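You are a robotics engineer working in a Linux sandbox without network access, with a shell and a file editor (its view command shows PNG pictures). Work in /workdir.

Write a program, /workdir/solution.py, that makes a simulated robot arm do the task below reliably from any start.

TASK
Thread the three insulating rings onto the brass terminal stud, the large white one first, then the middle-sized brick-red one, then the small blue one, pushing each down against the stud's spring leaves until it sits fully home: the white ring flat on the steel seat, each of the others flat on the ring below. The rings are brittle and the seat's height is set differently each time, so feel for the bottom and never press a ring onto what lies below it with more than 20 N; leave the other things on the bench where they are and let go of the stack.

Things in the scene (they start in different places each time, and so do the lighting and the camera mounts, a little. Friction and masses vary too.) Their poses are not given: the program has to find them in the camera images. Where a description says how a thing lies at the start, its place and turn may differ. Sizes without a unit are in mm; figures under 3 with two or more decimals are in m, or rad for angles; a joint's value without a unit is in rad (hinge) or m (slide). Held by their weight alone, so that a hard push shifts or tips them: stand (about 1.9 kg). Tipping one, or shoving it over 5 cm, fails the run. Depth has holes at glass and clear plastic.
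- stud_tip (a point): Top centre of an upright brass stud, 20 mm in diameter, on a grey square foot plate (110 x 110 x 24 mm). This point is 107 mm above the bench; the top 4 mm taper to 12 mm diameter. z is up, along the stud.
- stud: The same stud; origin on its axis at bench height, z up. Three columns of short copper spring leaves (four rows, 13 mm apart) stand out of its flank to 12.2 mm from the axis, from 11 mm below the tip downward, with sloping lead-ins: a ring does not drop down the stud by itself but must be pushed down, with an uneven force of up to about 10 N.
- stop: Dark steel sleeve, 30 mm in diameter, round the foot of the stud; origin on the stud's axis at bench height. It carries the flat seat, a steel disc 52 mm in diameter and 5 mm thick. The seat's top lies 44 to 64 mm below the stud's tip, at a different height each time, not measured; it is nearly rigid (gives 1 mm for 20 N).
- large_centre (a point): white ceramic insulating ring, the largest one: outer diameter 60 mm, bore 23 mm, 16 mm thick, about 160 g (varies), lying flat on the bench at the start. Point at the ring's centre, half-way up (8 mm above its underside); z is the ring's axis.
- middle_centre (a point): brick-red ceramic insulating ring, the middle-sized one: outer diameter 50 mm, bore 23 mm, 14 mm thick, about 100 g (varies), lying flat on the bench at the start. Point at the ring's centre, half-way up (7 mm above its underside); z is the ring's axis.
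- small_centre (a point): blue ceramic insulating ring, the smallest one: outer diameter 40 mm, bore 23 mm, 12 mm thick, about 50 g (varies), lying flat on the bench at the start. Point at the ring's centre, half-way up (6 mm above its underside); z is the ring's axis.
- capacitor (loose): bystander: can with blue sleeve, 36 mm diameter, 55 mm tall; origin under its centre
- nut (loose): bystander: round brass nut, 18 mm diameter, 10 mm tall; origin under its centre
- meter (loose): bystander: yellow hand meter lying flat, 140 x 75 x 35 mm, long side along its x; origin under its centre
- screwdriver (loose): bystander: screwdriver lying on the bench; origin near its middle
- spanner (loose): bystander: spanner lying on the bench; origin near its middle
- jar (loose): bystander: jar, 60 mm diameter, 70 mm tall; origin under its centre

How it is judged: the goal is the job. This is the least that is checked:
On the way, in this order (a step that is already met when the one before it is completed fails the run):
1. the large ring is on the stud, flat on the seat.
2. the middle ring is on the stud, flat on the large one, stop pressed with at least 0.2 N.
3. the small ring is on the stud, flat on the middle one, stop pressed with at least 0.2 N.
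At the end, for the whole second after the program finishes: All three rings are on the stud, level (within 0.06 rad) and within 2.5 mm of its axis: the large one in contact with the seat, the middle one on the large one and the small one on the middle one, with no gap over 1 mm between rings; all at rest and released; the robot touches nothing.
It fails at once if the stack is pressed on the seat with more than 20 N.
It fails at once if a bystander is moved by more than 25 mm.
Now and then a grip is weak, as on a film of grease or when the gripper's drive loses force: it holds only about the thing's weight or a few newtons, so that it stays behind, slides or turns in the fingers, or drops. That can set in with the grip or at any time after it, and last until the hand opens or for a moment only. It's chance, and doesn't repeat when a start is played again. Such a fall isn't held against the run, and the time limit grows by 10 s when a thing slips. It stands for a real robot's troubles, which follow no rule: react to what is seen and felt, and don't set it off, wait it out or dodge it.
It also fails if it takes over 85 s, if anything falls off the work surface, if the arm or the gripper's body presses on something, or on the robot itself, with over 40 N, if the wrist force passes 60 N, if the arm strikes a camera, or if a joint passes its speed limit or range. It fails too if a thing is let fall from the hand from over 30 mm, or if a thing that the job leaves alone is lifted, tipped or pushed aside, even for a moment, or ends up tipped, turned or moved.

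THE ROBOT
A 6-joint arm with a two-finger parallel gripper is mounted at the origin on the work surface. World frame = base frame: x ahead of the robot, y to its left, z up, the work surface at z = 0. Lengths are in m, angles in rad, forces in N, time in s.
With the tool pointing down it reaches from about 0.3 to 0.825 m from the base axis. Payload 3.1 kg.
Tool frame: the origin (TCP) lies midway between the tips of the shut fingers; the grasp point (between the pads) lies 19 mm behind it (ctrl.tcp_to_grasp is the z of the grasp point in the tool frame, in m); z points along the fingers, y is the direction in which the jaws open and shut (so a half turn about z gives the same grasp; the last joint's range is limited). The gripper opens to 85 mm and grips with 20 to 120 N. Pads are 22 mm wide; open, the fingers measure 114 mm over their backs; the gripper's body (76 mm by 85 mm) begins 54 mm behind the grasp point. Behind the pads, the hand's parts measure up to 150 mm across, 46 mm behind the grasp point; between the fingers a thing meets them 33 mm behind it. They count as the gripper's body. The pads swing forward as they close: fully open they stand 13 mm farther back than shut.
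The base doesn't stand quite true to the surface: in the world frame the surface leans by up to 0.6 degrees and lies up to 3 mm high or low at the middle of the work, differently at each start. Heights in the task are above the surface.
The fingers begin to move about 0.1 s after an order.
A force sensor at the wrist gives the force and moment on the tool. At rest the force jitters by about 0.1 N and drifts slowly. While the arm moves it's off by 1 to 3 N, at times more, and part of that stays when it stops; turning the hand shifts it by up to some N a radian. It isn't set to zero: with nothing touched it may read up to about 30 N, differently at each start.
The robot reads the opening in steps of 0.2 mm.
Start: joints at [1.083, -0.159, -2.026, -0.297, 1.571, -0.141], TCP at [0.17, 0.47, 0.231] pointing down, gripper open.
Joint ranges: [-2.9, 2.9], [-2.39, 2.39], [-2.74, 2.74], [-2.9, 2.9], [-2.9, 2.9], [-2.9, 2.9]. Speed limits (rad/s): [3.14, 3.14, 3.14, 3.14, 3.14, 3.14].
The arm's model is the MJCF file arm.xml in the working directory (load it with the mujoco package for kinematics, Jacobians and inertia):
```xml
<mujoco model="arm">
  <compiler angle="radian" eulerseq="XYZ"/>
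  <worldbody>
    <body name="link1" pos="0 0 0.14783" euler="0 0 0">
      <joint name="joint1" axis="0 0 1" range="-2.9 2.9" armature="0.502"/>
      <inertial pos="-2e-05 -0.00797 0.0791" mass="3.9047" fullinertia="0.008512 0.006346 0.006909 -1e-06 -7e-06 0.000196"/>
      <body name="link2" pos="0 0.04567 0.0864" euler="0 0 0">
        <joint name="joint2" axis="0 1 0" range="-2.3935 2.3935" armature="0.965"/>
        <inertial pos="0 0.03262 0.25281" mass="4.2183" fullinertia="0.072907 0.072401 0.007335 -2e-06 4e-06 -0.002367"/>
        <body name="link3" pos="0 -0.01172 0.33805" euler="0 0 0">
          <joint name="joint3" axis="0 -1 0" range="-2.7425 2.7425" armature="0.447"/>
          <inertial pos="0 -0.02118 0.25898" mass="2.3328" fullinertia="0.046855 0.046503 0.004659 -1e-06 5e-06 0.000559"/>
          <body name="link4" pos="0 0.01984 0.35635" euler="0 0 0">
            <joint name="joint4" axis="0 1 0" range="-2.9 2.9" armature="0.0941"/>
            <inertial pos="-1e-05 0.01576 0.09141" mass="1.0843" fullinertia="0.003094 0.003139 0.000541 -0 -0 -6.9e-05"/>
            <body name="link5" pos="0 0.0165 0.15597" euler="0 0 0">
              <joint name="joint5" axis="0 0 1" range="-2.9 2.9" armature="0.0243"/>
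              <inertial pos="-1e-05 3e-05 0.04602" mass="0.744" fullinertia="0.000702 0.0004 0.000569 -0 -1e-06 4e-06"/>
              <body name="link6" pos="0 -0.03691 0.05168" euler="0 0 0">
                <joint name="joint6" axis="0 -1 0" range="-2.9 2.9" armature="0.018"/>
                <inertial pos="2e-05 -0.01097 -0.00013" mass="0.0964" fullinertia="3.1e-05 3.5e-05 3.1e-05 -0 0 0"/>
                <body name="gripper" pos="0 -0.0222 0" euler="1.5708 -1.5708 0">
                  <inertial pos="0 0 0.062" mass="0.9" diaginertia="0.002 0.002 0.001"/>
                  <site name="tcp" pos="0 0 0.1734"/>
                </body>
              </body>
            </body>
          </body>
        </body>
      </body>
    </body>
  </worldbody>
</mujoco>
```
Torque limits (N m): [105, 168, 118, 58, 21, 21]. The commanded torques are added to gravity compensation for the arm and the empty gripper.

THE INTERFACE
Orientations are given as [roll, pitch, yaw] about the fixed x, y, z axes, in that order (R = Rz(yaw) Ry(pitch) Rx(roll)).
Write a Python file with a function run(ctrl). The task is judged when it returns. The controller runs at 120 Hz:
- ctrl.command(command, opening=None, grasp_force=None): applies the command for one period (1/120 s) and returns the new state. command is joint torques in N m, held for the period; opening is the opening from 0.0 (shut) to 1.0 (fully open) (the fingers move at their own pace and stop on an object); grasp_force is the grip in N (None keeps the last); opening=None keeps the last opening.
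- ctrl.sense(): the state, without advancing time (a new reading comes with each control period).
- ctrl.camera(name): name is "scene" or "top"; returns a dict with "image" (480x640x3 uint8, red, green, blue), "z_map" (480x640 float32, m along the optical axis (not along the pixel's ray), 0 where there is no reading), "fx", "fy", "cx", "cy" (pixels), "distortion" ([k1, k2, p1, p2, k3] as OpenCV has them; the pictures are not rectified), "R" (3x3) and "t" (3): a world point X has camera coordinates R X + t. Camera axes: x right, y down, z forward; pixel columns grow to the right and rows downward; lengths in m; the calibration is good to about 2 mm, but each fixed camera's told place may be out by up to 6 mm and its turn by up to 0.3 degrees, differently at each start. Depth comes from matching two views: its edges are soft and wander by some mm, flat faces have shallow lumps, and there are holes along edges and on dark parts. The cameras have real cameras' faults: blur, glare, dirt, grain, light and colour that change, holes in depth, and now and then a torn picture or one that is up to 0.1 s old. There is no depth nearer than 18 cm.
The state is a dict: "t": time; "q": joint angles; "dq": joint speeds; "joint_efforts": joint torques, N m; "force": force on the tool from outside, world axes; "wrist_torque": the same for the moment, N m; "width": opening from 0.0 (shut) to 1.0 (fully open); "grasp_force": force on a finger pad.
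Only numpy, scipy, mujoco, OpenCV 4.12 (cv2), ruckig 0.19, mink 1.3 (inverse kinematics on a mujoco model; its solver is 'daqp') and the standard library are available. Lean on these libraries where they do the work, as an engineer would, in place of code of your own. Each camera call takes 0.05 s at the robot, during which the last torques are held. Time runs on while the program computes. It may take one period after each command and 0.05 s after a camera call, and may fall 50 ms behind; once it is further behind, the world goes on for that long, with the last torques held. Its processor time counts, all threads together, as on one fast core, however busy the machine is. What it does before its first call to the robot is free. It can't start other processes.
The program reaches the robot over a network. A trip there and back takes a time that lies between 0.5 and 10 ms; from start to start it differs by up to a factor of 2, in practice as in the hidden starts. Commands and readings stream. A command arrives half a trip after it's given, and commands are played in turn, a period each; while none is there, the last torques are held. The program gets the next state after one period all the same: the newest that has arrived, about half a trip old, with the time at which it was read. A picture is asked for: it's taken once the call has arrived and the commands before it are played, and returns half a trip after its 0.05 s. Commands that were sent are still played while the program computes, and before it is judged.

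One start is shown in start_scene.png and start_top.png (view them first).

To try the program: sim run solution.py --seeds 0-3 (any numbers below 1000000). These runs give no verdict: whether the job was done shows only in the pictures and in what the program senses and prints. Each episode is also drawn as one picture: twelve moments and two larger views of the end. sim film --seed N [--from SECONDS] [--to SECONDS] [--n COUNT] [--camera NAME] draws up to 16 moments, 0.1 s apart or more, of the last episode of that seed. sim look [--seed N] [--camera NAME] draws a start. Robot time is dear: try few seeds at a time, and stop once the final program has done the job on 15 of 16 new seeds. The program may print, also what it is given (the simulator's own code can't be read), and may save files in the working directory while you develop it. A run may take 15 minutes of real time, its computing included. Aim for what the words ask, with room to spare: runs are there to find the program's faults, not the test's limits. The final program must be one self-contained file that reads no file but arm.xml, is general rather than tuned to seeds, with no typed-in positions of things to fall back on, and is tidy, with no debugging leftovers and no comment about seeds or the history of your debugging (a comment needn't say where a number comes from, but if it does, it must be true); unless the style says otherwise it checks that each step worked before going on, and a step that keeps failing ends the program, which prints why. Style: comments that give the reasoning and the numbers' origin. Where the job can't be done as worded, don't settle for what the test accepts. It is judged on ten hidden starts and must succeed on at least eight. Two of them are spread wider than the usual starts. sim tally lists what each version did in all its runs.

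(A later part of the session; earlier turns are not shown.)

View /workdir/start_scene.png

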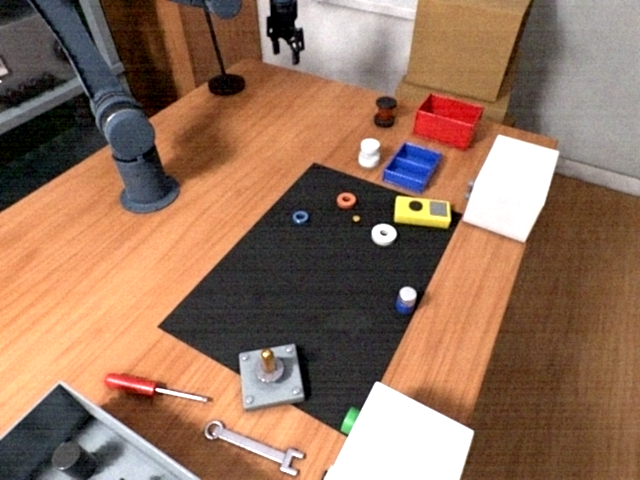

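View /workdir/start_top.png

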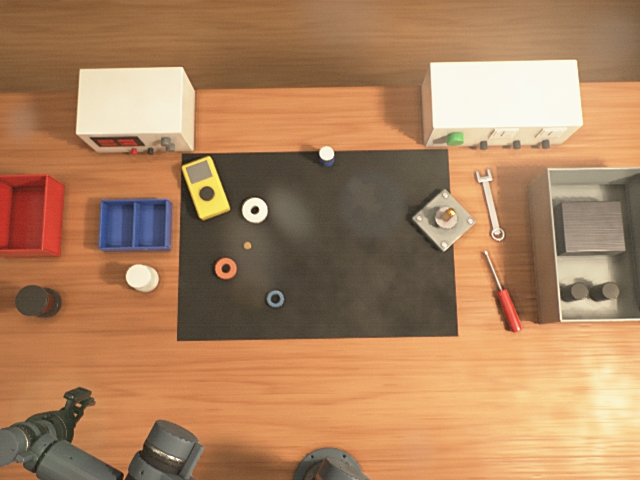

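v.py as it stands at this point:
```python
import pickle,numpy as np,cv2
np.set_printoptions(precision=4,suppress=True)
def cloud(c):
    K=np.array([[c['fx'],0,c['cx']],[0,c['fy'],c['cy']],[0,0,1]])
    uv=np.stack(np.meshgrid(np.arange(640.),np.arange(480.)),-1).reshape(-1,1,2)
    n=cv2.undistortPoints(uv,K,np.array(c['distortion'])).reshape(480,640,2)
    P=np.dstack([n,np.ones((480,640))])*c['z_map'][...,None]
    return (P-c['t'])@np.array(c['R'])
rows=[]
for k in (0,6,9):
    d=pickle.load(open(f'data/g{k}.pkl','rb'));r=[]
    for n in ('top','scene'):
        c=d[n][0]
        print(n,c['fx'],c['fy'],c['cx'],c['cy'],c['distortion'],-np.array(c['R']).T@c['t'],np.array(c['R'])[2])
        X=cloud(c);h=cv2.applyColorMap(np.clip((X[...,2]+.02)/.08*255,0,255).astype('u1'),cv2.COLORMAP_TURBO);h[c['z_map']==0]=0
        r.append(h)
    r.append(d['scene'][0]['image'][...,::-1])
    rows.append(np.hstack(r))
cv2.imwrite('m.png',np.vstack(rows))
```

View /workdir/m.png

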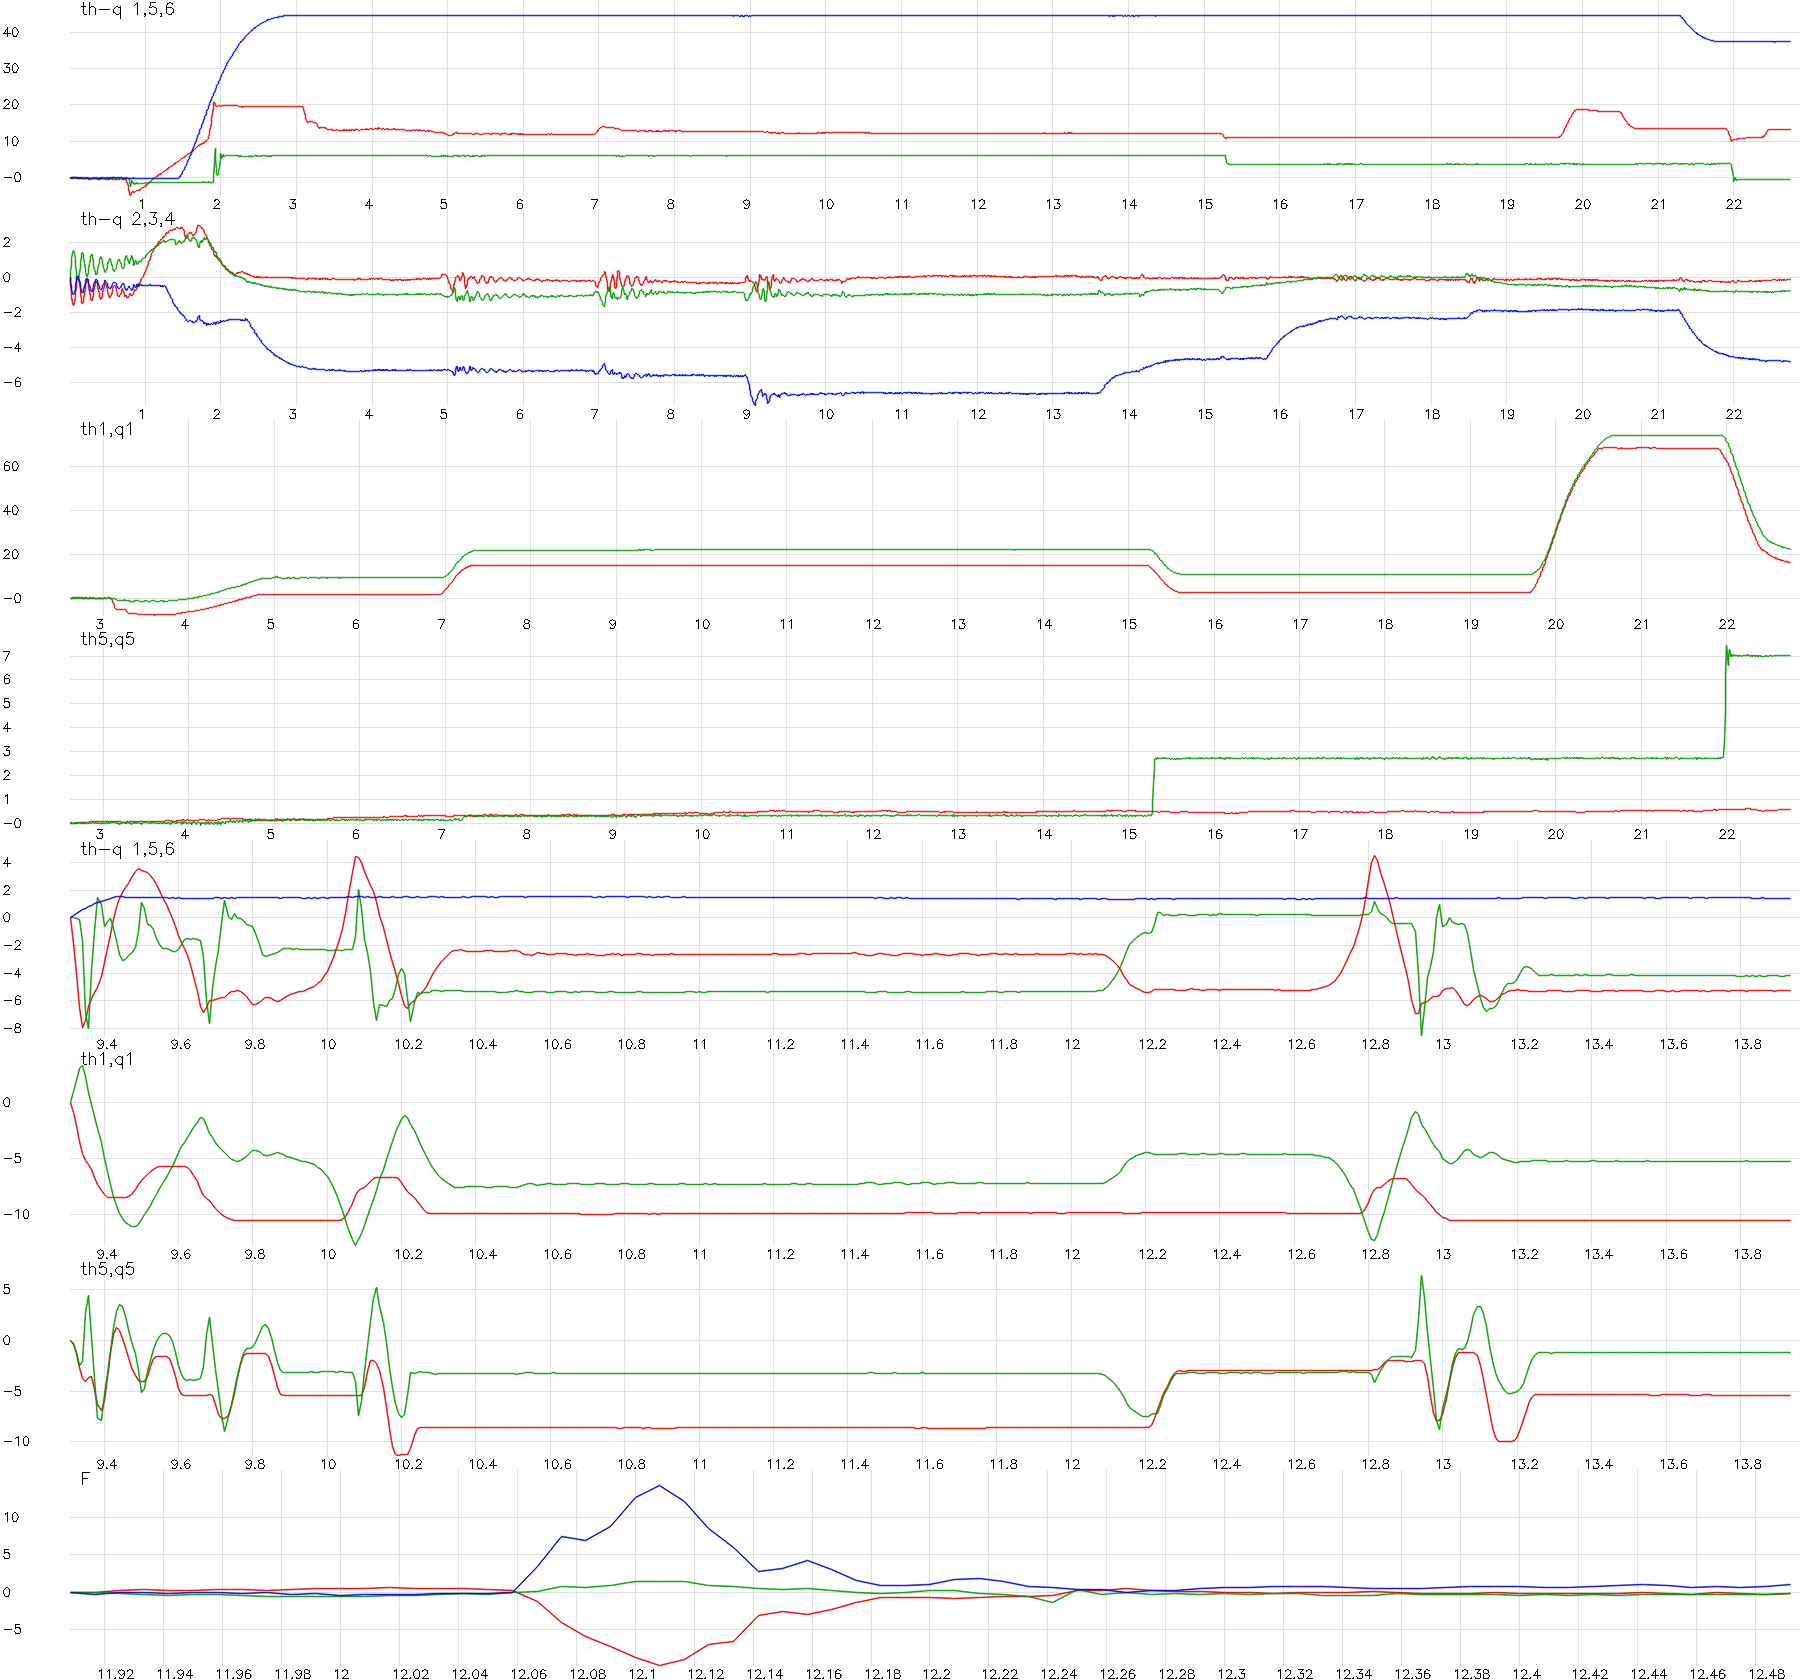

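```bash
cd /workdir; cat > plant.py <<'E'
import numpy as np, mujoco
DT=1/120
class Plant:
    def __init__(s,q0=None,delay=1,fs=1.,contact=None,seed=0):
        s.m=mujoco.MjModel.from_xml_path('arm.xml'); s.JM=s.m.dof_armature.copy(); s.m.dof_armature[:]=.002
        s.m.opt.timestep=DT/8; s.d=mujoco.MjData(s.m)
        s.FC=np.array([4,8.3,8.15,2.8,.9,.9])*fs; s.m.dof_frictionloss[:]=s.FC*.04; s.m.dof_solimp[:,:2]=.99
        s.K=np.array([3000,5600,5600,2200,600,600.]); s.B=np.array([.0042,.004,.004,.004,.0033,.001])
        s.d.qpos[:]=[1.083,-.159,-2.026,-.297,1.571,-.141] if q0 is None else q0
        mujoco.mj_forward(s.m,s.d); g=s.d.qfrc_bias
        s.th=s.d.qpos+g/s.K+np.where(abs(g)>1,np.sign(g),0)*s.B; s.w=np.zeros(6); s.qu=[np.zeros(6)]*delay; s.t=0; s.contact=contact; s.F=np.zeros(3); s.r=np.random.default_rng(seed)
        s.J=np.zeros((3,6)); s.d2=mujoco.MjData(s.m); s.log=[]
    def sense(s):
        r=s.r.normal
        return dict(t=s.t,q=s.d.qpos+r(0,1.3e-5,6),dq=s.w*.99+r(0,8e-4,6),force=s.F+r(0,.15,3),wrist_torque=np.zeros(3),width=1.,grasp_force=0)
    def command(s,tau,opening=None,grasp_force=None):
        s.qu.append(np.array(tau)); tau=s.qu.pop(0); h=DT/8; d=s.d
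        s.d2.qpos[:]=d.qpos; mujoco.mj_forward(s.m,s.d2); g=s.d2.qfrc_bias
        mujoco.mj_jacSite(s.m,s.d2,s.J,None,0)
        for _ in range(8):
            x=s.th-d.qpos; z=x-np.clip(x,-s.B,s.B); ts=s.K*(z+(z!=0)*.0006*(s.w-d.qvel))
            net=tau+g-ts-np.array([.8,1,1,.7,.25,.25])*s.w
            free=s.w+h*net/s.JM; lim=h*s.FC*np.where(s.w==0,1.25,1)*.96/s.JM
            s.w=np.where(abs(free)<lim,0,free-np.sign(free)*h*s.FC*.96/s.JM); s.th=s.th+h*s.w
            if s.contact: s.F=s.contact(d.site_xpos[0],s.J@d.qvel)
            d.qfrc_applied[:]=ts+s.J.T@s.F; mujoco.mj_step(s.m,d)
        s.t+=DT
        return s.sense()
E
cat > armlib.py <<'E'
import numpy as np, mujoco, ruckig
DT=1/120
PAR=dict(kd=35,kl=10,kp=220,kpd=300,lam=4,eps=.006,dead=.0006,tf=.15,kick=.3,fc=.97,ff=.03,lag=1.)
class Arm:
    FRICTION=np.array([4.0,8.3,8.15,2.8,.9,.9]); VISC=np.array([.8,1,1,.7,.25,.25])
    def __init__(s,ctrl,P=PAR):
        s.P=P; s.ctrl=ctrl; s.m=mujoco.MjModel.from_xml_path('arm.xml'); s.d=mujoco.MjData(s.m); s.JM=s.m.dof_armature.copy()
        s.s=ctrl.sense(); p,R,_=s.fk(s.s['q']); s.x=np.r_[p,np.arctan2(R[1,0],R[0,0])]
        s.qr=s.ik(s.x,s.ik(s.x,s.s['q'])); s.vr=np.zeros(6); s.th=s.s['q'].copy(); s.ql=np.zeros(6); s.M=np.zeros((6,6)); s.log=[]; s.n=0; s.Ff=np.zeros(3); s.stuck=np.zeros(6)
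    def fk(s,q):
        s.d.qpos[:]=q; mujoco.mj_kinematics(s.m,s.d); mujoco.mj_comPos(s.m,s.d)
        J=np.zeros((6,6)); mujoco.mj_jacSite(s.m,s.d,J[:3],J[3:],0)
        return s.d.site_xpos[0].copy(), s.d.site_xmat[0].reshape(3,3).copy(), J
    def ik(s,x,q):
        c,n=np.cos(x[3]),np.sin(x[3]);T=np.array([[c,n,0],[n,-c,0],[0,0,-1]])
        for _ in range(2):
            p,R,J=s.fk(q); E=T@R.T; q=q+np.linalg.solve(J,np.r_[x[:3]-p,.5*(E[2,1]-E[1,2]),.5*(E[0,2]-E[2,0]),.5*(E[1,0]-E[0,1])])
        return q
    def step(s):
        P=s.P;st=s.s;d=s.d;m=s.m
        q=s.ik(s.x,s.qr); v=(q-s.qr)/DT; a=(v-s.vr)/DT; s.qr,s.vr=q,v
        if P['ff']: a=np.clip(a,-P.get('amax',20),P.get('amax',20))
        p,R,J=s.fk(st['q'])
        d.qvel[:]=0; mujoco.mj_forward(m,d); g=d.qfrc_bias.copy(); d.qvel[:]=v; mujoco.mj_forward(m,d); mujoco.mj_fullM(m,d,s.M); M=s.M
        e=q-v*P['lag']*DT-s.th; vv=v-a*P['lag']*DT
        want=v+P['lam']*(e-np.clip(e,-P['dead'],P['dead']))
        dirn=np.clip(want/P['eps'],-1,1)
        s.stuck=np.where((abs(st['dq'])<.003)&(abs(dirn)>.99),s.stuck+1,0)
        s.Ff+=(st['force']-s.Ff)*min(1,DT/P['ff'])
        tau=M@a+d.qfrc_bias-g+s.VISC*v+P['kd']*s.JM*(vv-st['dq'])+P['kl']*(M-np.diag(s.JM))@(vv-s.ql)+P['kp']*M@e+P['kpd']*s.JM*e
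        tau+=s.FRICTION*dirn*(P['fc']+P['kick']*(s.stuck%3==1))-P.get('fg',1)*J[:3].T@s.Ff
        n=s.ctrl.command(tau); dt=n['t']-st['t']; s.s=n
        s.ql=(n['q']-st['q'])/dt; s.th=s.th+(n['dq']+st['dq'])/2*dt; s.th+=(n['q']-s.th)*dt/P['tf']
        s.log.append(dict(n,tau=tau,qr=q,x=s.x.copy(),p=p))
    def move(s,g,v=.5,a=1.5,j=8):
        o=ruckig.Ruckig(4,DT);i=ruckig.InputParameter(4);u=ruckig.OutputParameter(4)
        i.current_position=list(s.x);i.target_position=list(g);i.max_velocity=[v]*3+[1.5];i.max_acceleration=[a]*3+[5];i.max_jerk=[j]*3+[40];i.synchronization=ruckig.Synchronization.Phase
        while True:
            r=o.update(i,u);u.pass_to_input(i);s.x=np.array(u.new_position);s.step()
            if r!=ruckig.Result.Working:break
    def wait(s,t):
        for _ in range(int(t/DT)): s.step()
E
cat > tune.py <<'E'
import os;os.environ['OMP_NUM_THREADS']=os.environ['OPENBLAS_NUM_THREADS']='1'
from armlib import *;from plant import Plant;import sys,pickle
from multiprocessing import Pool
def trial(P,goal,delay,fs):
    z0=.1
    def con(p,v):
        u=z0-p[2]
        if u<0: return np.zeros(3)
        f=(3+6*(max(0,np.sin(u/.013*2*np.pi))))*np.tanh(max(0,-v[2])/.001)*.5+ 2.5*(1+np.sin(u/.013*2*np.pi))*min(1,u/.001)
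        if u>.0235: f+=(u-.0235)*2e4-v[2]*30
        return np.array([0,0,f])
    pl=Plant(delay=delay,fs=fs,contact=con);A=Arm(pl,P);c=0
    def err(k): return np.array([l['p']-l['x'][:3] for l in A.log[-k:]])*1e3
    A.move(np.r_[goal,.15,.6]);big=np.abs(np.array([l['p'] for l in A.log[2:]])-np.array([l['x'][:3] for l in A.log[:-2]])).max()*1e3
    A.move(np.r_[goal,.105,.6],v=.2,a=1);A.wait(.3);c1=np.sqrt((err(12)**2).sum(1).mean())
    A.move(A.x+[.005,.005,0,0],v=.012,a=.2);A.wait(.2);c2=np.sqrt((err(70)**2).sum(1).mean())
    k=len(A.log);v=0;Ff=0
    for _ in range(520):
        Ff+=(A.s['force'][2]-Ff)*.5
        v+=np.clip(np.clip((13-Ff)*.0015,-.01,.012)-v,-.003,.001);A.x[2]-=v*DT;A.step()
    F=np.array([l['force'][2] for l in A.log[k:]]);c3=np.sqrt((err(520)**2).sum(1).mean())
    dq=np.array([l['dq'] for l in A.log]);rough=np.sqrt((np.diff(dq,2,axis=0)**2).mean())*100
    return np.array([big,c1,c2,c3,F.max()-13,F[-60:].std(),rough]),A
CASES=[((.7,-.1),1,1),((.42,.15),1,1.08),((.6,-.25),2,.93),((.45,-.1),2,1)]
def cost(P):
    try: r=np.array([trial(P,*c)[0] for c in CASES])
    except Exception: return 1e3,None
    r=np.nan_to_num(r,nan=1e3);return (np.maximum(r,0)@[.15,1,1,1,.5,1,.7]).mean(),r
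if __name__=='__main__':
    np.set_printoptions(precision=2,suppress=True);rng=np.random.default_rng(0);mu=dict(PAR,fg=.8);print(*cost(mu),sep='\n')
    keys=[k for k in mu];sig=np.array([.03 if k=='fc' else .35 for k in keys])
    with Pool(4) as p:
        for it in range(22):
            Z=np.log([mu[k] for k in keys])+rng.normal(size=(28,len(keys)))*sig
            R=p.map(cost,[dict(zip(keys,np.exp(z))) for z in Z]);o=np.argsort([r[0] for r in R])[:7]
            mu=dict(zip(keys,np.exp(Z[o].mean(0))));sig=.8*sig+.2*Z[o].std(0)*1.1
            print(it,round(np.mean([R[i][0] for i in o]),2),{k:float('%.3g'%v) for k,v in mu.items()},flush=True)
    print(*cost(mu),sep='\n');pickle.dump(mu,open('data/mu.pkl','wb'))
E
time python tune.py
```

```text
1.3263692443573908e+21
[[1.02e+01 5.30e-01 9.32e-01 2.00e+00 3.60e+00 8.01e-01 1.99e+00]
 [8.85e+00 6.96e-01 1.24e+00 1.99e+00 1.63e+00 1.28e-01 2.13e+00]
 [1.04e+01 3.59e+01 6.64e+02 1.21e+03 3.40e+06 1.62e-01 7.58e+21]
 [8.69e+00 7.73e-01 9.87e-01 1.61e+00 3.25e+00 5.92e-01 2.48e+00]]
0 9.7 {'kd': 27.6, 'kl': 10.1, 'kp': 190.0, 'kpd': 376.0, 'lam': 3.52, 'eps': 0.0062, 'dead': 0.000599, 'tf': 0.172, 'kick': 0.225, 'fc': 0.967, 'ff': 0.0345, 'lag': 1.09, 'fg': 0.71}
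1 9.36 {'kd': 25.6, 'kl': 11.3, 'kp': 181.0, 'kpd': 409.0, 'lam': 4.54, 'eps': 0.00636, 'dead': 0.000749, 'tf': 0.178, 'kick': 0.243, 'fc': 0.984, 'ff': 0.0318, 'lag': 1.07, 'fg': 0.803}
2 9.15 {'kd': 23.2, 'kl': 11.3, 'kp': 175.0, 'kpd': 348.0, 'lam': 4.22, 'eps': 0.00594, 'dead': 0.000573, 'tf': 0.152, 'kick': 0.229, 'fc': 0.978, 'ff': 0.0284, 'lag': 1.07, 'fg': 0.653}
3 8.99 {'kd': 26.5, 'kl': 12.9, 'kp': 201.0, 'kpd': 303.0, 'lam': 5.04, 'eps': 0.00683, 'dead': 0.0005, 'tf': 0.157, 'kick': 0.182, 'fc': 0.979, 'ff': 0.0253, 'lag': 1.22, 'fg': 0.645}
4 8.17 {'kd': 22.3, 'kl': 12.7, 'kp': 189.0, 'kpd': 299.0, 'lam': 5.46, 'eps': 0.00736, 'dead': 0.00056, 'tf': 0.148, 'kick': 0.177, 'fc': 0.965, 'ff': 0.0216, 'lag': 1.28, 'fg': 0.692}
5 8.08 {'kd': 25.3, 'kl': 15.6, 'kp': 186.0, 'kpd': 319.0, 'lam': 5.31, 'eps': 0.00815, 'dead': 0.000479, 'tf': 0.144, 'kick': 0.167, 'fc': 0.97, 'ff': 0.0147, 'lag': 1.4, 'fg': 0.767}
6 7.81 {'kd': 23.1, 'kl': 17.7, 'kp': 187.0, 'kpd': 342.0, 'lam': 5.65, 'eps': 0.00738, 'dead': 0.000452, 'tf': 0.128, 'kick': 0.173, 'fc': 0.968, 'ff': 0.013, 'lag': 1.42, 'fg': 0.899}
7 7.18 {'kd': 25.1, 'kl': 19.0, 'kp': 196.0, 'kpd': 324.0, 'lam': 4.48, 'eps': 0.00593, 'dead': 0.00044, 'tf': 0.139, 'kick': 0.172, 'fc': 0.967, 'ff': 0.0115, 'lag': 1.7, 'fg': 0.841}
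8 7.44 {'kd': 27.1, 'kl': 18.9, 'kp': 224.0, 'kpd': 370.0, 'lam': 3.91, 'eps': 0.00584, 'dead': 0.000423, 'tf': 0.141, 'kick': 0.164, 'fc': 0.963, 'ff': 0.00991, 'lag': 2.03, 'fg': 0.856}
9 7.45 {'kd': 24.3, 'kl': 16.4, 'kp': 214.0, 'kpd': 379.0, 'lam': 4.53, 'eps': 0.00725, 'dead': 0.000345, 'tf': 0.137, 'kick': 0.147, 'fc': 0.962, 'ff': 0.0096, 'lag': 1.83, 'fg': 0.885}
10 6.75 {'kd': 22.8, 'kl': 18.5, 'kp': 197.0, 'kpd': 378.0, 'lam': 4.4, 'eps': 0.00704, 'dead': 0.000371, 'tf': 0.125, 'kick': 0.154, 'fc': 0.975, 'ff': 0.00874, 'lag': 2.28, 'fg': 0.907}
11 7.05 {'kd': 24.4, 'kl': 20.3, 'kp': 206.0, 'kpd': 340.0, 'lam': 3.66, 'eps': 0.00675, 'dead': 0.00033, 'tf': 0.123, 'kick': 0.148, 'fc': 0.97, 'ff': 0.00834, 'lag': 2.75, 'fg': 0.934}
12 6.75 {'kd': 21.2, 'kl': 20.3, 'kp': 159.0, 'kpd': 388.0, 'lam': 4.27, 'eps': 0.00645, 'dead': 0.000297, 'tf': 0.109, 'kick': 0.146, 'fc': 0.964, 'ff': 0.00834, 'lag': 2.08, 'fg': 0.927}
13 6.8 {'kd': 21.0, 'kl': 21.9, 'kp': 161.0, 'kpd': 429.0, 'lam': 4.79, 'eps': 0.00701, 'dead': 0.00029, 'tf': 0.109, 'kick': 0.15, 'fc': 0.952, 'ff': 0.0084, 'lag': 2.19, 'fg': 0.97}
14 6.82 {'kd': 23.5, 'kl': 22.8, 'kp': 137.0, 'kpd': 449.0, 'lam': 5.19, 'eps': 0.00663, 'dead': 0.000262, 'tf': 0.105, 'kick': 0.151, 'fc': 0.938, 'ff': 0.00843, 'lag': 2.1, 'fg': 0.896}
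15 6.53 {'kd': 21.6, 'kl': 22.7, 'kp': 153.0, 'kpd': 437.0, 'lam': 4.83, 'eps': 0.00629, 'dead': 0.000268, 'tf': 0.0922, 'kick': 0.16, 'fc': 0.935, 'ff': 0.00855, 'lag': 2.21, 'fg': 0.908}
16 6.52 {'kd': 21.2, 'kl': 21.0, 'kp': 155.0, 'kpd': 418.0, 'lam': 4.25, 'eps': 0.00729, 'dead': 0.000299, 'tf': 0.0964, 'kick': 0.158, 'fc': 0.936, 'ff': 0.00853, 'lag': 2.05, 'fg': 0.926}
17 6.59 {'kd': 22.4, 'kl': 23.7, 'kp': 143.0, 'kpd': 420.0, 'lam': 4.47, 'eps': 0.00724, 'dead': 0.000288, 'tf': 0.0919, 'kick': 0.173, 'fc': 0.942, 'ff': 0.00816, 'lag': 2.2, 'fg': 0.934}
18 6.4 {'kd': 24.5, 'kl': 28.1, 'kp': 141.0, 'kpd': 456.0, 'lam': 5.23, 'eps': 0.00664, 'dead': 0.000325, 'tf': 0.0961, 'kick': 0.161, 'fc': 0.951, 'ff': 0.00761, 'lag': 2.36, 'fg': 0.92}
19 6.42 {'kd': 24.2, 'kl': 29.7, 'kp': 152.0, 'kpd': 460.0, 'lam': 4.89, 'eps': 0.00759, 'dead': 0.000277, 'tf': 0.0944, 'kick': 0.144, 'fc': 0.959, 'ff': 0.00731, 'lag': 2.38, 'fg': 0.922}
20 6.26 {'kd': 26.2, 'kl': 29.9, 'kp': 155.0, 'kpd': 493.0, 'lam': 4.55, 'eps': 0.00722, 'dead': 0.000261, 'tf': 0.0797, 'kick': 0.128, 'fc': 0.96, 'ff': 0.00623, 'lag': 2.22, 'fg': 0.921}
21 6.16 {'kd': 29.2, 'kl': 33.4, 'kp': 150.0, 'kpd': 499.0, 'lam': 4.17, 'eps': 0.00714, 'dead': 0.000256, 'tf': 0.0815, 'kick': 0.125, 'fc': 0.959, 'ff': 0.00644, 'lag': 2.21, 'fg': 0.959}
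5.782859711119653
[[3.89 0.37 0.82 1.46 1.89 0.15 1.11]
 [3.48 0.47 2.15 1.62 0.28 0.13 1.17]
 [4.18 0.18 1.23 1.02 3.54 1.78 1.2 ]
 [3.38 0.27 0.83 1.15 2.29 0.16 0.97]]
WARNING: Nan, Inf or huge value in QACC at DOF 3. The simulation is unstable. Time = 3.4906.

WARNING: Nan, Inf or huge value in QACC at DOF 0. The simulation is unstable. Time = 2.8323.

WARNING: Nan, Inf or huge value in QACC at DOF 0. The simulation is unstable. Time = 1.1240.

WARNING: Nan, Inf or huge value in QACC at DOF 1. The simulation is unstable. Time = 1.4344.

WARNING: Nan, Inf or huge value in QACC at DOF 0. The simulation is unstable. Time = 1.2208.

WARNING: Nan, Inf or huge value in QACC at DOF 2. The simulation is unstable. Time = 1.3125.

WARNING: Nan, Inf or huge value in QACC at DOF 0. The simulation is unstable. Time = 2.4354.

WARNING: Nan, Inf or huge value in QACC at DOF 0. The simulation is unstable. Time = 2.4760.

WARNING: Nan, Inf or huge value in QACC at DOF 2. The simulation is unstable. Time = 2.2062.

WARNING: Nan, Inf or huge value in QACC at DOF 1. The simulation is unstable. Time = 3.0771.

WARNING: Nan, Inf or huge value in QACC at DOF 2. The simulation is unstable. Time = 2.3521.

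WARNING: Nan, Inf or huge value in QACC at DOF 0. The simulation is unstable. Time = 1.3708.

WARNING: Nan, Inf or huge value in QACC at DOF 0. The simulation is unstable. Time = 1.3635.

WARNING: Nan, Inf or huge value in QACC at DOF 0. The simulation is unstable. Time = 2.7333.

WARNING: Nan, Inf or huge value in QACC at DOF 2. The simulation is unstable. Time = 0.8896.

WARNING: Nan, Inf or huge value in QACC at DOF 0. The simulation is unstable. Time = 0.9229.

WARNING: Nan, Inf or huge value in QACC at DOF 4. The simulation is unstable. Time = 2.4323.

WARNING: Nan, Inf or huge value in QACC at DOF 3. The simulation is unstable. Time = 1.4333.

WARNING: Nan, Inf or huge value in QACC at DOF 0. The simulation is unstable. Time = 1.5854.

WARNING: Nan, Inf or huge value in QACC at DOF 0. The simulation is unstable. Time = 1.6937.

WARNING: Nan, Inf or huge value in QACC at DOF 0. The simulation is unstable. Time = 1.6135.

WARNING: Nan, Inf or huge value in QACC at DOF 0. The simulation is unstable. Time = 1.1719.

WARNING: Nan, Inf or huge value in QACC at DOF 0. The simulation is unstable. Time = 1.0563.

WARNING: Nan, Inf or huge value in QACC at DOF 0. The simulation is unstable. Time = 1.9573.

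WARNING: Nan, Inf or huge value in QACC at DOF 0. The simulation is unstable. Time = 3.2073.

WARNING: Nan, Inf or huge value in QACC at DOF 0. The simulation is unstable. Time = 5.8000.

WARNING: Nan, Inf or huge value in QACC at DOF 0. The simulation is unstable. Time = 1.8167.

WARNING: Nan, Inf or huge value in QACC at DOF 4. The simulation is unstable. Time = 2.5552.

WARNING: Nan, Inf or huge value in QACC at DOF 0. The simulation is unstable. Time = 2.3177.

WARNING: Nan, Inf or huge value in QACC at DOF 1. The simulation is unstable. Time = 2.4365.

WARNING: Nan, Inf or huge value in QACC at DOF 2. The simulation is unstable. Time = 2.7521.

WARNING: Nan, Inf or huge value in QACC at DOF 3. The simulation is unstable. Time = 2.4333.

WARNING: Nan, Inf or huge value in QACC at DOF 0. The simulation is unstable. Time = 2.4177.

WARNING: Nan, Inf or huge value in QACC at DOF 0. The simulation is unstable. Time = 3.1719.

WARNING: Nan, Inf or huge value in QACC at DOF 3. The simulation is unstable. Time = 3.4802.

WARNING: Nan, Inf or huge value in QACC at DOF 0. The simulation is unstable. Time = 2.3510.

WARNING: Nan, Inf or huge value in QACC at DOF 4. The simulation is unstable. Time = 3.8208.

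WARNING: Nan, Inf or huge value in QACC at DOF 1. The simulation is unstable. Time = 3.8437.

WARNING: Nan, Inf or huge value in QACC at DOF 1. The simulation is unstable. Time = 3.2656.

WARNING: Nan, Inf or huge value in QACC at DOF 1. The simulation is unstable. Time = 7.5583.

WARNING: Nan, Inf or huge value in QACC at DOF 0. The simulation is unstable. Time = 2.4781.

WARNING: Nan, Inf or huge value in QACC at DOF 0. The simulation is unstable. Time = 1.7344.

WARNING: Nan, Inf or huge value in QACC at DOF 0. The simulation is unstable. Time = 6.8646.

WARNING: Nan, Inf or huge value in QACC at DOF 0. The simulation is unstable. Time = 1.6531.

WARNING: Nan, Inf or huge value in QACC at DOF 3. The simulation is unstable. Time = 3.1604.

WARNING: Nan, Inf or huge value in QACC at DOF 2. The simulation is unstable. Time = 3.2896.

WARNING: Nan, Inf or huge value in QACC at DOF 3. The simulation is unstable. Time = 2.6687.

WARNING: Nan, Inf or huge value in QACC at DOF 1. The simulation is unstable. Time = 2.9917.

WARNING: Nan, Inf or huge value in QACC at DOF 1. The simulation is unstable. Time = 2.8906.

WARNING: Nan, Inf or huge value in QACC at DOF 3. The simulation is unstable. Time = 2.8969.

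WARNING: Nan, Inf or huge value in QACC at DOF 1. The simulation is unstable. Time = 2.9062.

WARNING: Nan, Inf or huge value in QACC at DOF 0. The simulation is unstable. Time = 3.0302.


real	4m7.646s
user	14m18.948s
sys	0m0.628s
```

```bash
cd /workdir; rm -f MUJOCO_LOG.TXT; cat > p_head.py <<'E'
"""Thread three ceramic rings onto a terminal stud and press each one home.

1. Both cameras find the stand and the rings by their known outlines.
2. The cameras may be out by 1 cm, while the stud's taper catches only (23 - 12) / 2 = 5.5 mm.
   So the empty fingers feel for the stud, and the rings are placed relative to it.
3. Each ring is picked up, threaded onto the stud and let go on the top spring leaves.
4. The fingertips then press it down from above under force control. That needs no grip, keeps
   the stud's tip clear of the hand, and measures the height of the stack as a check.

Lengths are in m, angles in rad, forces in N. A pose is (x, y, z, yaw) of the TCP, pointing down.
"""
from collections import deque, namedtuple

import cv2
import mujoco
import numpy as np
import ruckig
from scipy import ndimage, optimize

DT = 1 / 120

# Sizes from the task description.
Ring = namedtuple("Ring", "name radius thickness")
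RINGS = (Ring("white", 0.030, 0.016), Ring("red", 0.025, 0.014), Ring("blue", 0.020, 0.012))
BORE_RADIUS = 0.0115
STUD_RADIUS = 0.010
STUD_HEIGHT = 0.107
SEAT_DEPTHS = (0.044, 0.064)
PLATE_HALF = 0.055
PLATE_HEIGHT = 0.024
MAX_OPENING = 0.085
REACH = (0.30, 0.825)


class Failure(Exception):
    """The job cannot go on."""


class Retry(Exception):
    """This attempt at a ring went wrong, but another may work."""


def unit(angle):
    return np.array([np.cos(angle), np.sin(angle)])


E
cat > p_vis.py <<'E'
# ---------------------------------------------------------------------------------------------
# Vision
# ---------------------------------------------------------------------------------------------

# Plan views of everything the arm can reach in front of it. The first index runs along x.
MAP_ORIGIN = np.array([0.15, -0.62])
MAP_STEP = 0.002                      # about one camera pixel on the bench
MAP_SHAPE = (370, 620)
MAP_XY = MAP_ORIGIN + MAP_STEP * np.moveaxis(np.indices(MAP_SHAPE), 0, -1)
MAP_RANGE = np.linalg.norm(MAP_XY, axis=-1)
REACHABLE = (MAP_RANGE > REACH[0]) & (MAP_RANGE < REACH[1])


def annulus(inner, outer):
    """Averaging kernel for a plan view."""
    n = int(outer / MAP_STEP) + 1
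    r = MAP_STEP * np.hypot(*np.mgrid[-n:n + 1, -n:n + 1])
    mask = ((r >= inner) & (r <= outer)).astype(np.float32)
    return mask / mask.sum()


def edge_field(image):
    """Edge direction as (cos 2a, sin 2a), scaled from 0 (grain) to 1 (a clear edge).

    Neither the sign nor the size of the contrast counts, so it survives changes of light, and
    it is the same for a ring on the dark mat and on the bright wood.
    """
    image = cv2.GaussianBlur(image, (0, 0), 0.8)
    gx = cv2.Sobel(image, cv2.CV_32F, 0, 1)
    gy = cv2.Sobel(image, cv2.CV_32F, 1, 0)
    xx, yy, xy = (cv2.transform(p, np.ones((1, 3))) for p in (gx * gx, gy * gy, gx * gy))
    energy = xx + yy
    grain = np.median(energy[::4, ::4][energy[::4, ::4] > 0])
    scale = energy + 4 * grain + 1
    return np.dstack([(xx - yy) / scale, 2 * xy / scale]), np.sqrt(energy)


class View:
    """One camera's picture, in a frame in which the bench it sees is z = 0."""

    def __init__(self, frames):
        cam = frames[0]
        self.K = np.array([[cam["fx"], 0, cam["cx"]], [0, cam["fy"], cam["cy"]], [0, 0, 1]])
        self.distortion = np.array(cam["distortion"], float)
        self.R, self.t = np.array(cam["R"], float), np.array(cam["t"], float)

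        # The median of three pictures drops a torn one and most of the holes in the depth.
        def median(a, b, c):
            return np.maximum(np.minimum(a, b), np.minimum(np.maximum(a, b), c))
        self.image = median(*(f["image"] for f in frames)).astype(np.float32)
        depth = cv2.medianBlur(median(*(f["z_map"] for f in frames)), 3)

        rays = cv2.initInverseRectificationMap(self.K, self.distortion, None, np.eye(3),
                                               depth.shape[::-1], cv2.CV_32FC2)[0]
        seen = depth > 0
        points = np.c_[rays[seen] * depth[seen, None], depth[seen]]
        self._level((points[::23] - self.t) @ self.R)
        self.position = -self.R.T @ self.t
        self.points = (points - self.t) @ self.R

        # Mean height per map cell, with the cells that no ray hit filled from their neighbours.
        cell = np.rint((self.points[:, :2] - MAP_ORIGIN) / MAP_STEP).astype(int)
        inside = np.all((cell >= 0) & (cell < MAP_SHAPE), axis=1) & (self.points[:, 2] > -0.02)
        self.points = self.points[inside]
        index = np.ravel_multi_index(cell[inside].T, MAP_SHAPE)
        total, count = (cv2.GaussianBlur(np.bincount(index, w, np.prod(MAP_SHAPE))
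                                         .reshape(MAP_SHAPE).astype(np.float32), (0, 0), 1.0)
                        for w in (self.points[:, 2], None))
        self.has_height = (count > 0.05).astype(np.float32)
        self.height = self.has_height * total / np.maximum(count, 0.05)

    def _level(self, points):
        """Fit the bench's plane and move the camera so that this plane becomes z = 0."""
        middle = np.array([np.mean(REACH), 0, 0])
        points = points - middle
        points = points[(np.abs(points) < [0.3, 0.5, 0.03]).all(axis=1)]
        design = np.c_[points[:, :2], np.ones(len(points))]
        plane = np.array([0, 0, np.median(points[:, 2])])
        for band in (0.012, 0.007, 0.005):
            near = np.abs(points[:, 2] - design @ plane) < band
            plane = np.linalg.lstsq(design[near], points[near, 2], rcond=None)[0]
        self.slope = plane[:2]
        tilt = cv2.Rodrigues(np.array([plane[1], -plane[0], 0]))[0]
        self.t = self.t + self.R @ (middle + [0, 0, plane[2]] - tilt @ middle)
        self.R = self.R @ tilt

    def plan(self, z, origin=MAP_ORIGIN, step=MAP_STEP, shape=MAP_SHAPE):
        """The picture redrawn as if seen from straight above; true for things at height z."""
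        to_camera = np.c_[self.R[:, 1] * step, self.R[:, 0] * step,
                          self.R @ np.r_[origin, z] + self.t]
        u, v = cv2.initUndistortRectifyMap(self.K, self.distortion, np.linalg.inv(to_camera),
                                           np.eye(3), shape[::-1], cv2.CV_32FC1)
        return cv2.remap(self.image, u, v, cv2.INTER_LINEAR, borderMode=cv2.BORDER_REPLICATE)

    def mean_height(self, kernel):
        """Mean height under the kernel at every cell; NaN where depth is mostly missing."""
        cover = cv2.filter2D(self.has_height, -1, kernel)
        return cv2.filter2D(self.height, -1, kernel) / np.where(cover > 0.25, cover, np.nan)

    def fit_outline(self, outline, guess, top, thickness, search, angles=(0.0,)):
        """Fit an upright prism's edges to the picture; return its xy.

        outline is (points, outward normals) of the top face, which lies at height `top`. The
        lower edges of the walls that face the camera are fitted too, as they would otherwise
        pull the result towards the camera.
        """
        step, n = 0.001, 110
        image = cv2.GaussianBlur(self.plan(top, guess - n * step, step, (2 * n + 1,) * 2),
                                 (0, 0), 1.2)
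        slopes = np.dstack([cv2.Sobel(image, cv2.CV_32F, 0, 1), cv2.Sobel(image, cv2.CV_32F, 1, 0)])
        drop = (self.position[:2] - guess) * thickness / (self.position[2] - top + thickness)

        def contrast(shifts, angle):
            turn = np.array([unit(angle), unit(angle + np.pi / 2)])
            points, normals = outline[0] @ turn, outline[1] @ turn
            facing = (normals @ drop > 0) & (np.sum(normals * points, axis=1) > 0)
            weight = np.r_[np.where(facing, 0.5, 1.0), np.full(facing.sum(), 0.5)]
            points, normals = np.r_[points, points[facing] + drop], np.r_[normals, normals[facing]]
            at = ((shifts[:, None] + points) / step + n).astype(np.float32)
            g = np.concatenate([cv2.remap(slopes[..., k:k + 3], at[..., 1], at[..., 0],
                                          cv2.INTER_LINEAR) for k in (0, 3)], axis=2)
            across = g[..., :3] * normals[:, :1] + g[..., 3:] * normals[:, 1:]
            # The root keeps one glaring edge from outvoting all the others.
            return np.sqrt(np.linalg.norm(across, axis=2)) @ weight / weight.sum()

        ticks = np.arange(-search, search + 1e-6, 0.002)
        shifts = np.stack(np.meshgrid(ticks, ticks), -1).reshape(-1, 2)
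        scores = np.array([contrast(shifts, a) for a in angles])
        i, j = np.unravel_index(scores.argmax(), scores.shape)
        start = np.r_[shifts[j], angles[i]]
        simplex = start + np.r_[np.zeros((1, 3)), np.diag([0.001, 0.001, 0.02])]
        best = optimize.minimize(lambda p: -contrast(p[None, :2], p[2])[0], start,
                                 method="Nelder-Mead",
                                 options=dict(initial_simplex=simplex, maxfev=45))
        return guess + best.x[:2]


def ring_outline(ring):
    out = unit(np.linspace(0, 2 * np.pi, 40, endpoint=False)).T
    return np.r_[out * ring.radius, out[::2] * BORE_RADIUS], np.r_[out, -out[::2]]


def plate_outline():
    along = np.linspace(-0.9, 0.9, 10)[:, None]
    sides = [(unit(a), unit(a + np.pi / 2)) for a in np.arange(4) * np.pi / 2]
    return (PLATE_HALF * np.concatenate([out + along * side for out, side in sides]),
            np.repeat([out for out, _ in sides], len(along), axis=0))


def find_stand(view):
    """The stand's xy: a tall middle on a 24 mm plateau with bare bench round it."""
    plateau = np.exp(-((view.height - PLATE_HEIGHT) / 0.008) ** 2)
    tall = (view.height > PLATE_HEIGHT + 0.012).astype(np.float32)
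    raised = (view.height > PLATE_HEIGHT / 2).astype(np.float32)
    score = (cv2.filter2D(plateau, -1, annulus(0.032, 0.056))
             + cv2.filter2D(tall, -1, annulus(0, 0.024))
             - cv2.filter2D(raised, -1, annulus(0.075, 0.090))) * REACHABLE
    cell = np.unravel_index(score.argmax(), MAP_SHAPE)
    if score[cell] < 1.0:             # half of a perfect match
        return None
    return MAP_XY[cell]


class Scene:
    """Both views, with all positions given relative to the stud.

    Most of a camera's calibration error is a shift common to everything it sees, and this
    drops out of the difference.
    """

    def __init__(self, views, stands=None):
        self.views = views
        if stands is None:
            rough = find_stand(views[0])
            rough = find_stand(views[1]) if rough is None else rough
            if rough is None:
                raise Failure("the stand is not to be seen")
            stands = [v.fit_outline(plate_outline(), rough, PLATE_HEIGHT, PLATE_HEIGHT, 0.018,
                                    np.radians(np.arange(0, 90, 5))) for v in views]
        self.stands = stands

    def _in_top_map(self, plan, k):
        """Shift view k's plan onto the top view's."""
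        shift = (self.stands[0] - self.stands[k]) / MAP_STEP
        return cv2.warpAffine(plan, np.array([[1, 0, shift[1]], [0, 1, shift[0]]]), MAP_SHAPE[::-1])

    def ring_evidence(self, ring, base):
        """For each view, a map of how much a ring lying at height `base` is seen there."""
        n = int(ring.radius / MAP_STEP) + 3
        x, y = MAP_STEP * np.mgrid[-n:n + 1, -n:n + 1]
        r, a = np.hypot(x, y), np.arctan2(y, x)
        rims = [np.exp(-((r - radius) / 0.0015) ** 2) for radius in (ring.radius, BORE_RADIUS)]
        rims = 0.6 * rims[0] / rims[0].sum() + 0.4 * rims[1] / rims[1].sum()
        face = annulus(BORE_RADIUS + 0.002, ring.radius - 0.002)
        around = annulus(ring.radius + 0.004, ring.radius + 0.010)
        maps = []
        for k, view in enumerate(self.views):
            image = view.plan(base + ring.thickness)
            edges, _ = edge_field(image)
            shape = (cv2.filter2D(edges[..., 0], -1, rims * np.cos(2 * a))
                     + cv2.filter2D(edges[..., 1], -1, rims * np.sin(2 * a)))
            red, green, blue = cv2.split(cv2.filter2D(image, -1, face) + 5)
            warmth = (red - blue) / (red + blue)
            colour = {"white": (0.15 - np.abs(warmth)) / 0.05 ,
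                      "red": (warmth - 0.05) / 0.05, "blue": (-warmth - 0.03) / 0.05}[ring.name]
            rise = view.mean_height(face) - base
            level = np.where(np.isnan(rise), 0.8,
                             np.exp(-((rise - 0.7 * ring.thickness) / 0.012) ** 4))
            score = shape * (0.5 + 0.5 * np.clip(colour, 0, 1)) * level
            maps.append(self._in_top_map(score.astype(np.float32), k))
        return maps
E
cat > tv.py <<'E'
import time,pickle,sys,glob
exec(open('p_head.py').read()+open('p_vis.py').read())
cv2.setNumThreads(1);np.set_printoptions(precision=2,suppress=True,linewidth=170)
for k in range(12):
    d=pickle.load(open(f'data/g{k}.pkl','rb'));t0=time.process_time()
    V=[View(d[n][:3]) for n in('top','scene')];t1=time.process_time()
    S=Scene(V);t2=time.process_time()
    print(k,'stand',S.stands[0]*1e3,(S.stands[1]-S.stands[0])*1e3,'rough',[None if (r:=find_stand(v)) is None else (r-s)*1e3 for v,s in zip(V,S.stands)],'slope',V[0].slope*1e3,V[1].slope*1e3)
    t3=time.process_time()
    for r in RINGS:
        m=S.ring_evidence(r,0);m=[cv2.dilate(a,np.ones((3,3))) for a in m];s=(m[0]+m[1])*REACHABLE/2
        c=np.unravel_index(s.argmax(),MAP_SHAPE);p=MAP_XY[c]-S.stands[0];s2=s*(np.linalg.norm(MAP_XY-MAP_XY[c],axis=-1)>.04)
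        f=[v.fit_outline(ring_outline(r),p+st,r.thickness,r.thickness,.006)-st for v,st in zip(V,S.stands)]
        print('   ',r.name,MAP_XY[c],np.array([m[0][c],m[1][c],s2.max()]),MAP_XY[np.unravel_index(s2.argmax(),MAP_SHAPE)],'diff',(f[1]-f[0])*1e3)
    print('    t',t1-t0,t2-t1,time.process_time()-t3)
E
OMP_NUM_THREADS=1 python tv.py
```

```text
0 stand [ 640.55 -117.49] [-7.33 -3.02] rough [array([ 5.45, -2.51]), array([0.78, 2.51])] slope [-0.55  6.54] [-4.72  9.93]
    white [0.52 0.04] [0.99 0.87 0.45] [0.38 0.31] diff [-0.88  2.51]
    red [0.62 0.06] [0.96 0.95 0.38] [0.38 0.31] diff [ 0.61 -0.16]
    blue [0.38 0.31] [0.98 0.66 0.38] [0.62 0.06] diff [ 1.31 -1.81]
    t 0.185936455 0.14031792899999995 0.642844458
1 stand [616.09 -94.87] [  8.97 -14.14] rough [array([ 5.91, -3.13]), array([-3.06,  5.02])] slope [-10.69   2.79] [-8.4   1.18]
    white [0.54 0.12] [0.98 0.97 0.37] [0.52 0.32] diff [-1.06 -0.9 ]
    red [0.52 0.32] [0.99 0.83 0.38] [0.68 0.01] diff [-0.24 -3.39]
    blue [0.68 0.02] [0.96 0.97 0.39] [0.52 0.32] diff [-1.53 -0.43]
    t 0.15704679899999996 0.14818424799999996 0.6339773580000001
2 stand [ 539.24 -121.32] [-9.33  6.3 ] rough [array([ 2.76, -4.68]), array([0.09, 1.02])] slope [4.81 7.83] [ 0.53 11.64]
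    white [0.69 0.03] [0.98 0.98 0.4 ] [0.54 0.05] diff [-0.44 -0.68]
    red [0.54 0.05] [0.97 0.97 0.35] [0.57 0.22] diff [ 0.63 -1.58]
    blue [0.57 0.23] [0.91 0.95 0.39] [0.54 0.05] diff [ 0.5  -2.76]
    t 0.15192696499999991 0.14621416100000006 0.6542814050000003
3 stand [ 566.96 -211.71] [0.93 2.86] rough [array([ 3.04, -2.29]), array([-3.89,  4.85])] slope [ 9.11 -0.33] [11.29  1.76]
    white [0.69 0.09] [0.99 0.98 0.42] [0.56 0.18] diff [-0.96  0.79]
    red [0.56 0.18] [0.98 0.97 0.39] [0.69 0.09] diff [-0.94  0.36]
    blue [0.44 0.06] [0.93 0.94 0.42] [0.56 0.18] diff [-0.29  0.01]
    t 0.14437567300000032 0.14362926399999987 0.6431178579999997
4 stand [ 689.4  -146.86] [-2.37 -5.08] rough [array([ 2.6 , -1.14]), array([-1.03,  3.94])] slope [-6.5   0.77] [-10.23  -2.06]
    white [0.47 0.27] [0.99 0.97 0.43] [0.43 0.15] diff [-1.92 -1.27]
    red [0.43 0.15] [0.97 0.97 0.38] [0.47 0.27] diff [-1.05 -1.64]
    blue [0.57 0.2 ] [0.94 0.88 0.38] [0.43 0.15] diff [-1.89 -1.09]
    t 0.15012783600000024 0.1413639369999995 0.6289408749999996
5 stand [476.05 -40.14] [ 2.52 -6.24] rough [array([-0.05, -1.86]), array([-4.57,  4.39])] slope [-1.59  9.67] [-2.82  5.89]
    white [0.57 0.23] [0.98 0.93 0.45] [0.5  0.11] diff [-3.87 -0.42]
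    red [0.5  0.11] [0.99 0.98 0.39] [ 0.59 -0.04] diff [-1.53 -0.81]
    blue [ 0.59 -0.04] [0.97 0.48 0.4 ] [0.5  0.11] diff [-1.36  2.41]
    t 0.15740669900000004 0.14752496000000015 0.677065678
6 stand [ 527.78 -297.39] [ 5.71 -0.27] rough [array([ 2.22, -4.61]), array([-1.49,  3.66])] slope [-5.91 -0.55] [-5.66  4.33]
    white [0.45 0.37] [0.95 0.97 0.38] [0.56 0.16] diff [-1.26 -0.17]
    red [0.56 0.16] [0.94 0.96 0.37] [0.45 0.38] diff [-1.6   0.85]
    blue [ 0.51 -0.03] [0.93 0.94 0.36] [0.56 0.16] diff [-1.24  0.73]
    t 0.16545857900000005 0.15051520599999968 0.6874263460000005
7 stand [ 567.24 -111.13] [-5.54  2.95] rough [array([0.76, 1.13]), array([-3.69,  6.18])] slope [9.37 7.9 ] [1.03 9.26]
    white [0.67 0.11] [0.99 0.97 0.42] [0.46 0.07] diff [1.27 1.1 ]
    red [0.46 0.07] [0.98 0.97 0.41] [0.67 0.11] diff [1.05 1.72]
    blue [0.44 0.22] [0.99 0.91 0.43] [0.46 0.07] diff [2.13 1.55]
    t 0.16590379900000052 0.1639900799999996 0.7140876949999999
8 stand [ 472.03 -119.12] [7.5  1.68] rough [array([ 1.97, -2.88]), array([-1.54, -0.56])] slope [-3.55 -2.34] [-0.35 -4.08]
    white [0.42 0.28] [0.99 0.69 0.44] [0.62 0.04] diff [-1.62  0.32]
    red [0.62 0.04] [0.99 0.96 0.4 ] [0.51 0.  ] diff [-0.99 -0.84]
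    blue [0.51 0.  ] [0.98 0.95 0.4 ] [0.62 0.04] diff [-0.44 -0.98]
    t 0.16710529700000087 0.16274592199999915 0.713046727
9 stand [ 653.95 -226.56] [-9.95  2.16] rough [array([ 6.05, -5.44]), array([0.01, 0.4 ])] slope [-4.9  -3.67] [-4.91  1.6 ]
    white [ 0.57 -0.01] [0.9  0.91 0.4 ] [0.52 0.32] diff [-2.89  2.19]
    red [0.56 0.13] [0.95 0.97 0.3 ] [0.52 0.32] diff [-1.16 -0.64]
    blue [0.52 0.32] [0.66 0.49 0.36] [0.56 0.13] diff [-1.42 -2.3 ]
    t 0.17534865700000069 0.1635879710000001 0.6867007969999985
10 stand [ 502.15 -255.87] [4.17 1.79] rough [array([ 1.85, -4.13]), array([-2.32,  2.08])] slope [-8.96  8.49] [-4.23  7.73]
    white [0.57 0.08] [0.99 0.98 0.43] [0.5  0.26] diff [ 0.29 -0.07]
    red [0.5  0.26] [0.98 0.97 0.35] [0.56 0.16] diff [ 1.26 -1.13]
    blue [0.56 0.16] [0.97 0.93 0.41] [0.5  0.26] diff [ 0.48 -1.41]
    t 0.17493671799999966 0.15827340699999937 0.6859760179999999
11 stand [ 450.15 -277.16] [ 1.19 -1.97] rough [array([ 1.85, -2.84]), array([-3.33,  3.12])] slope [ 0.67 -3.44] [ 0.74 -2.99]
    white [0.48 0.15] [0.92 0.98 0.61] [ 0.53 -0.06] diff [-1.25  1.13]
    red [ 0.52 -0.06] [0.48 0.98 0.41] [0.57 0.22] diff [-0.31  1.07]
    blue [0.57 0.22] [0.49 0.97 0.36] [ 0.52 -0.06] diff [-0.09  1.02]
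    t 0.15953909600000138 0.15426090299999906 0.6955934470000003
```

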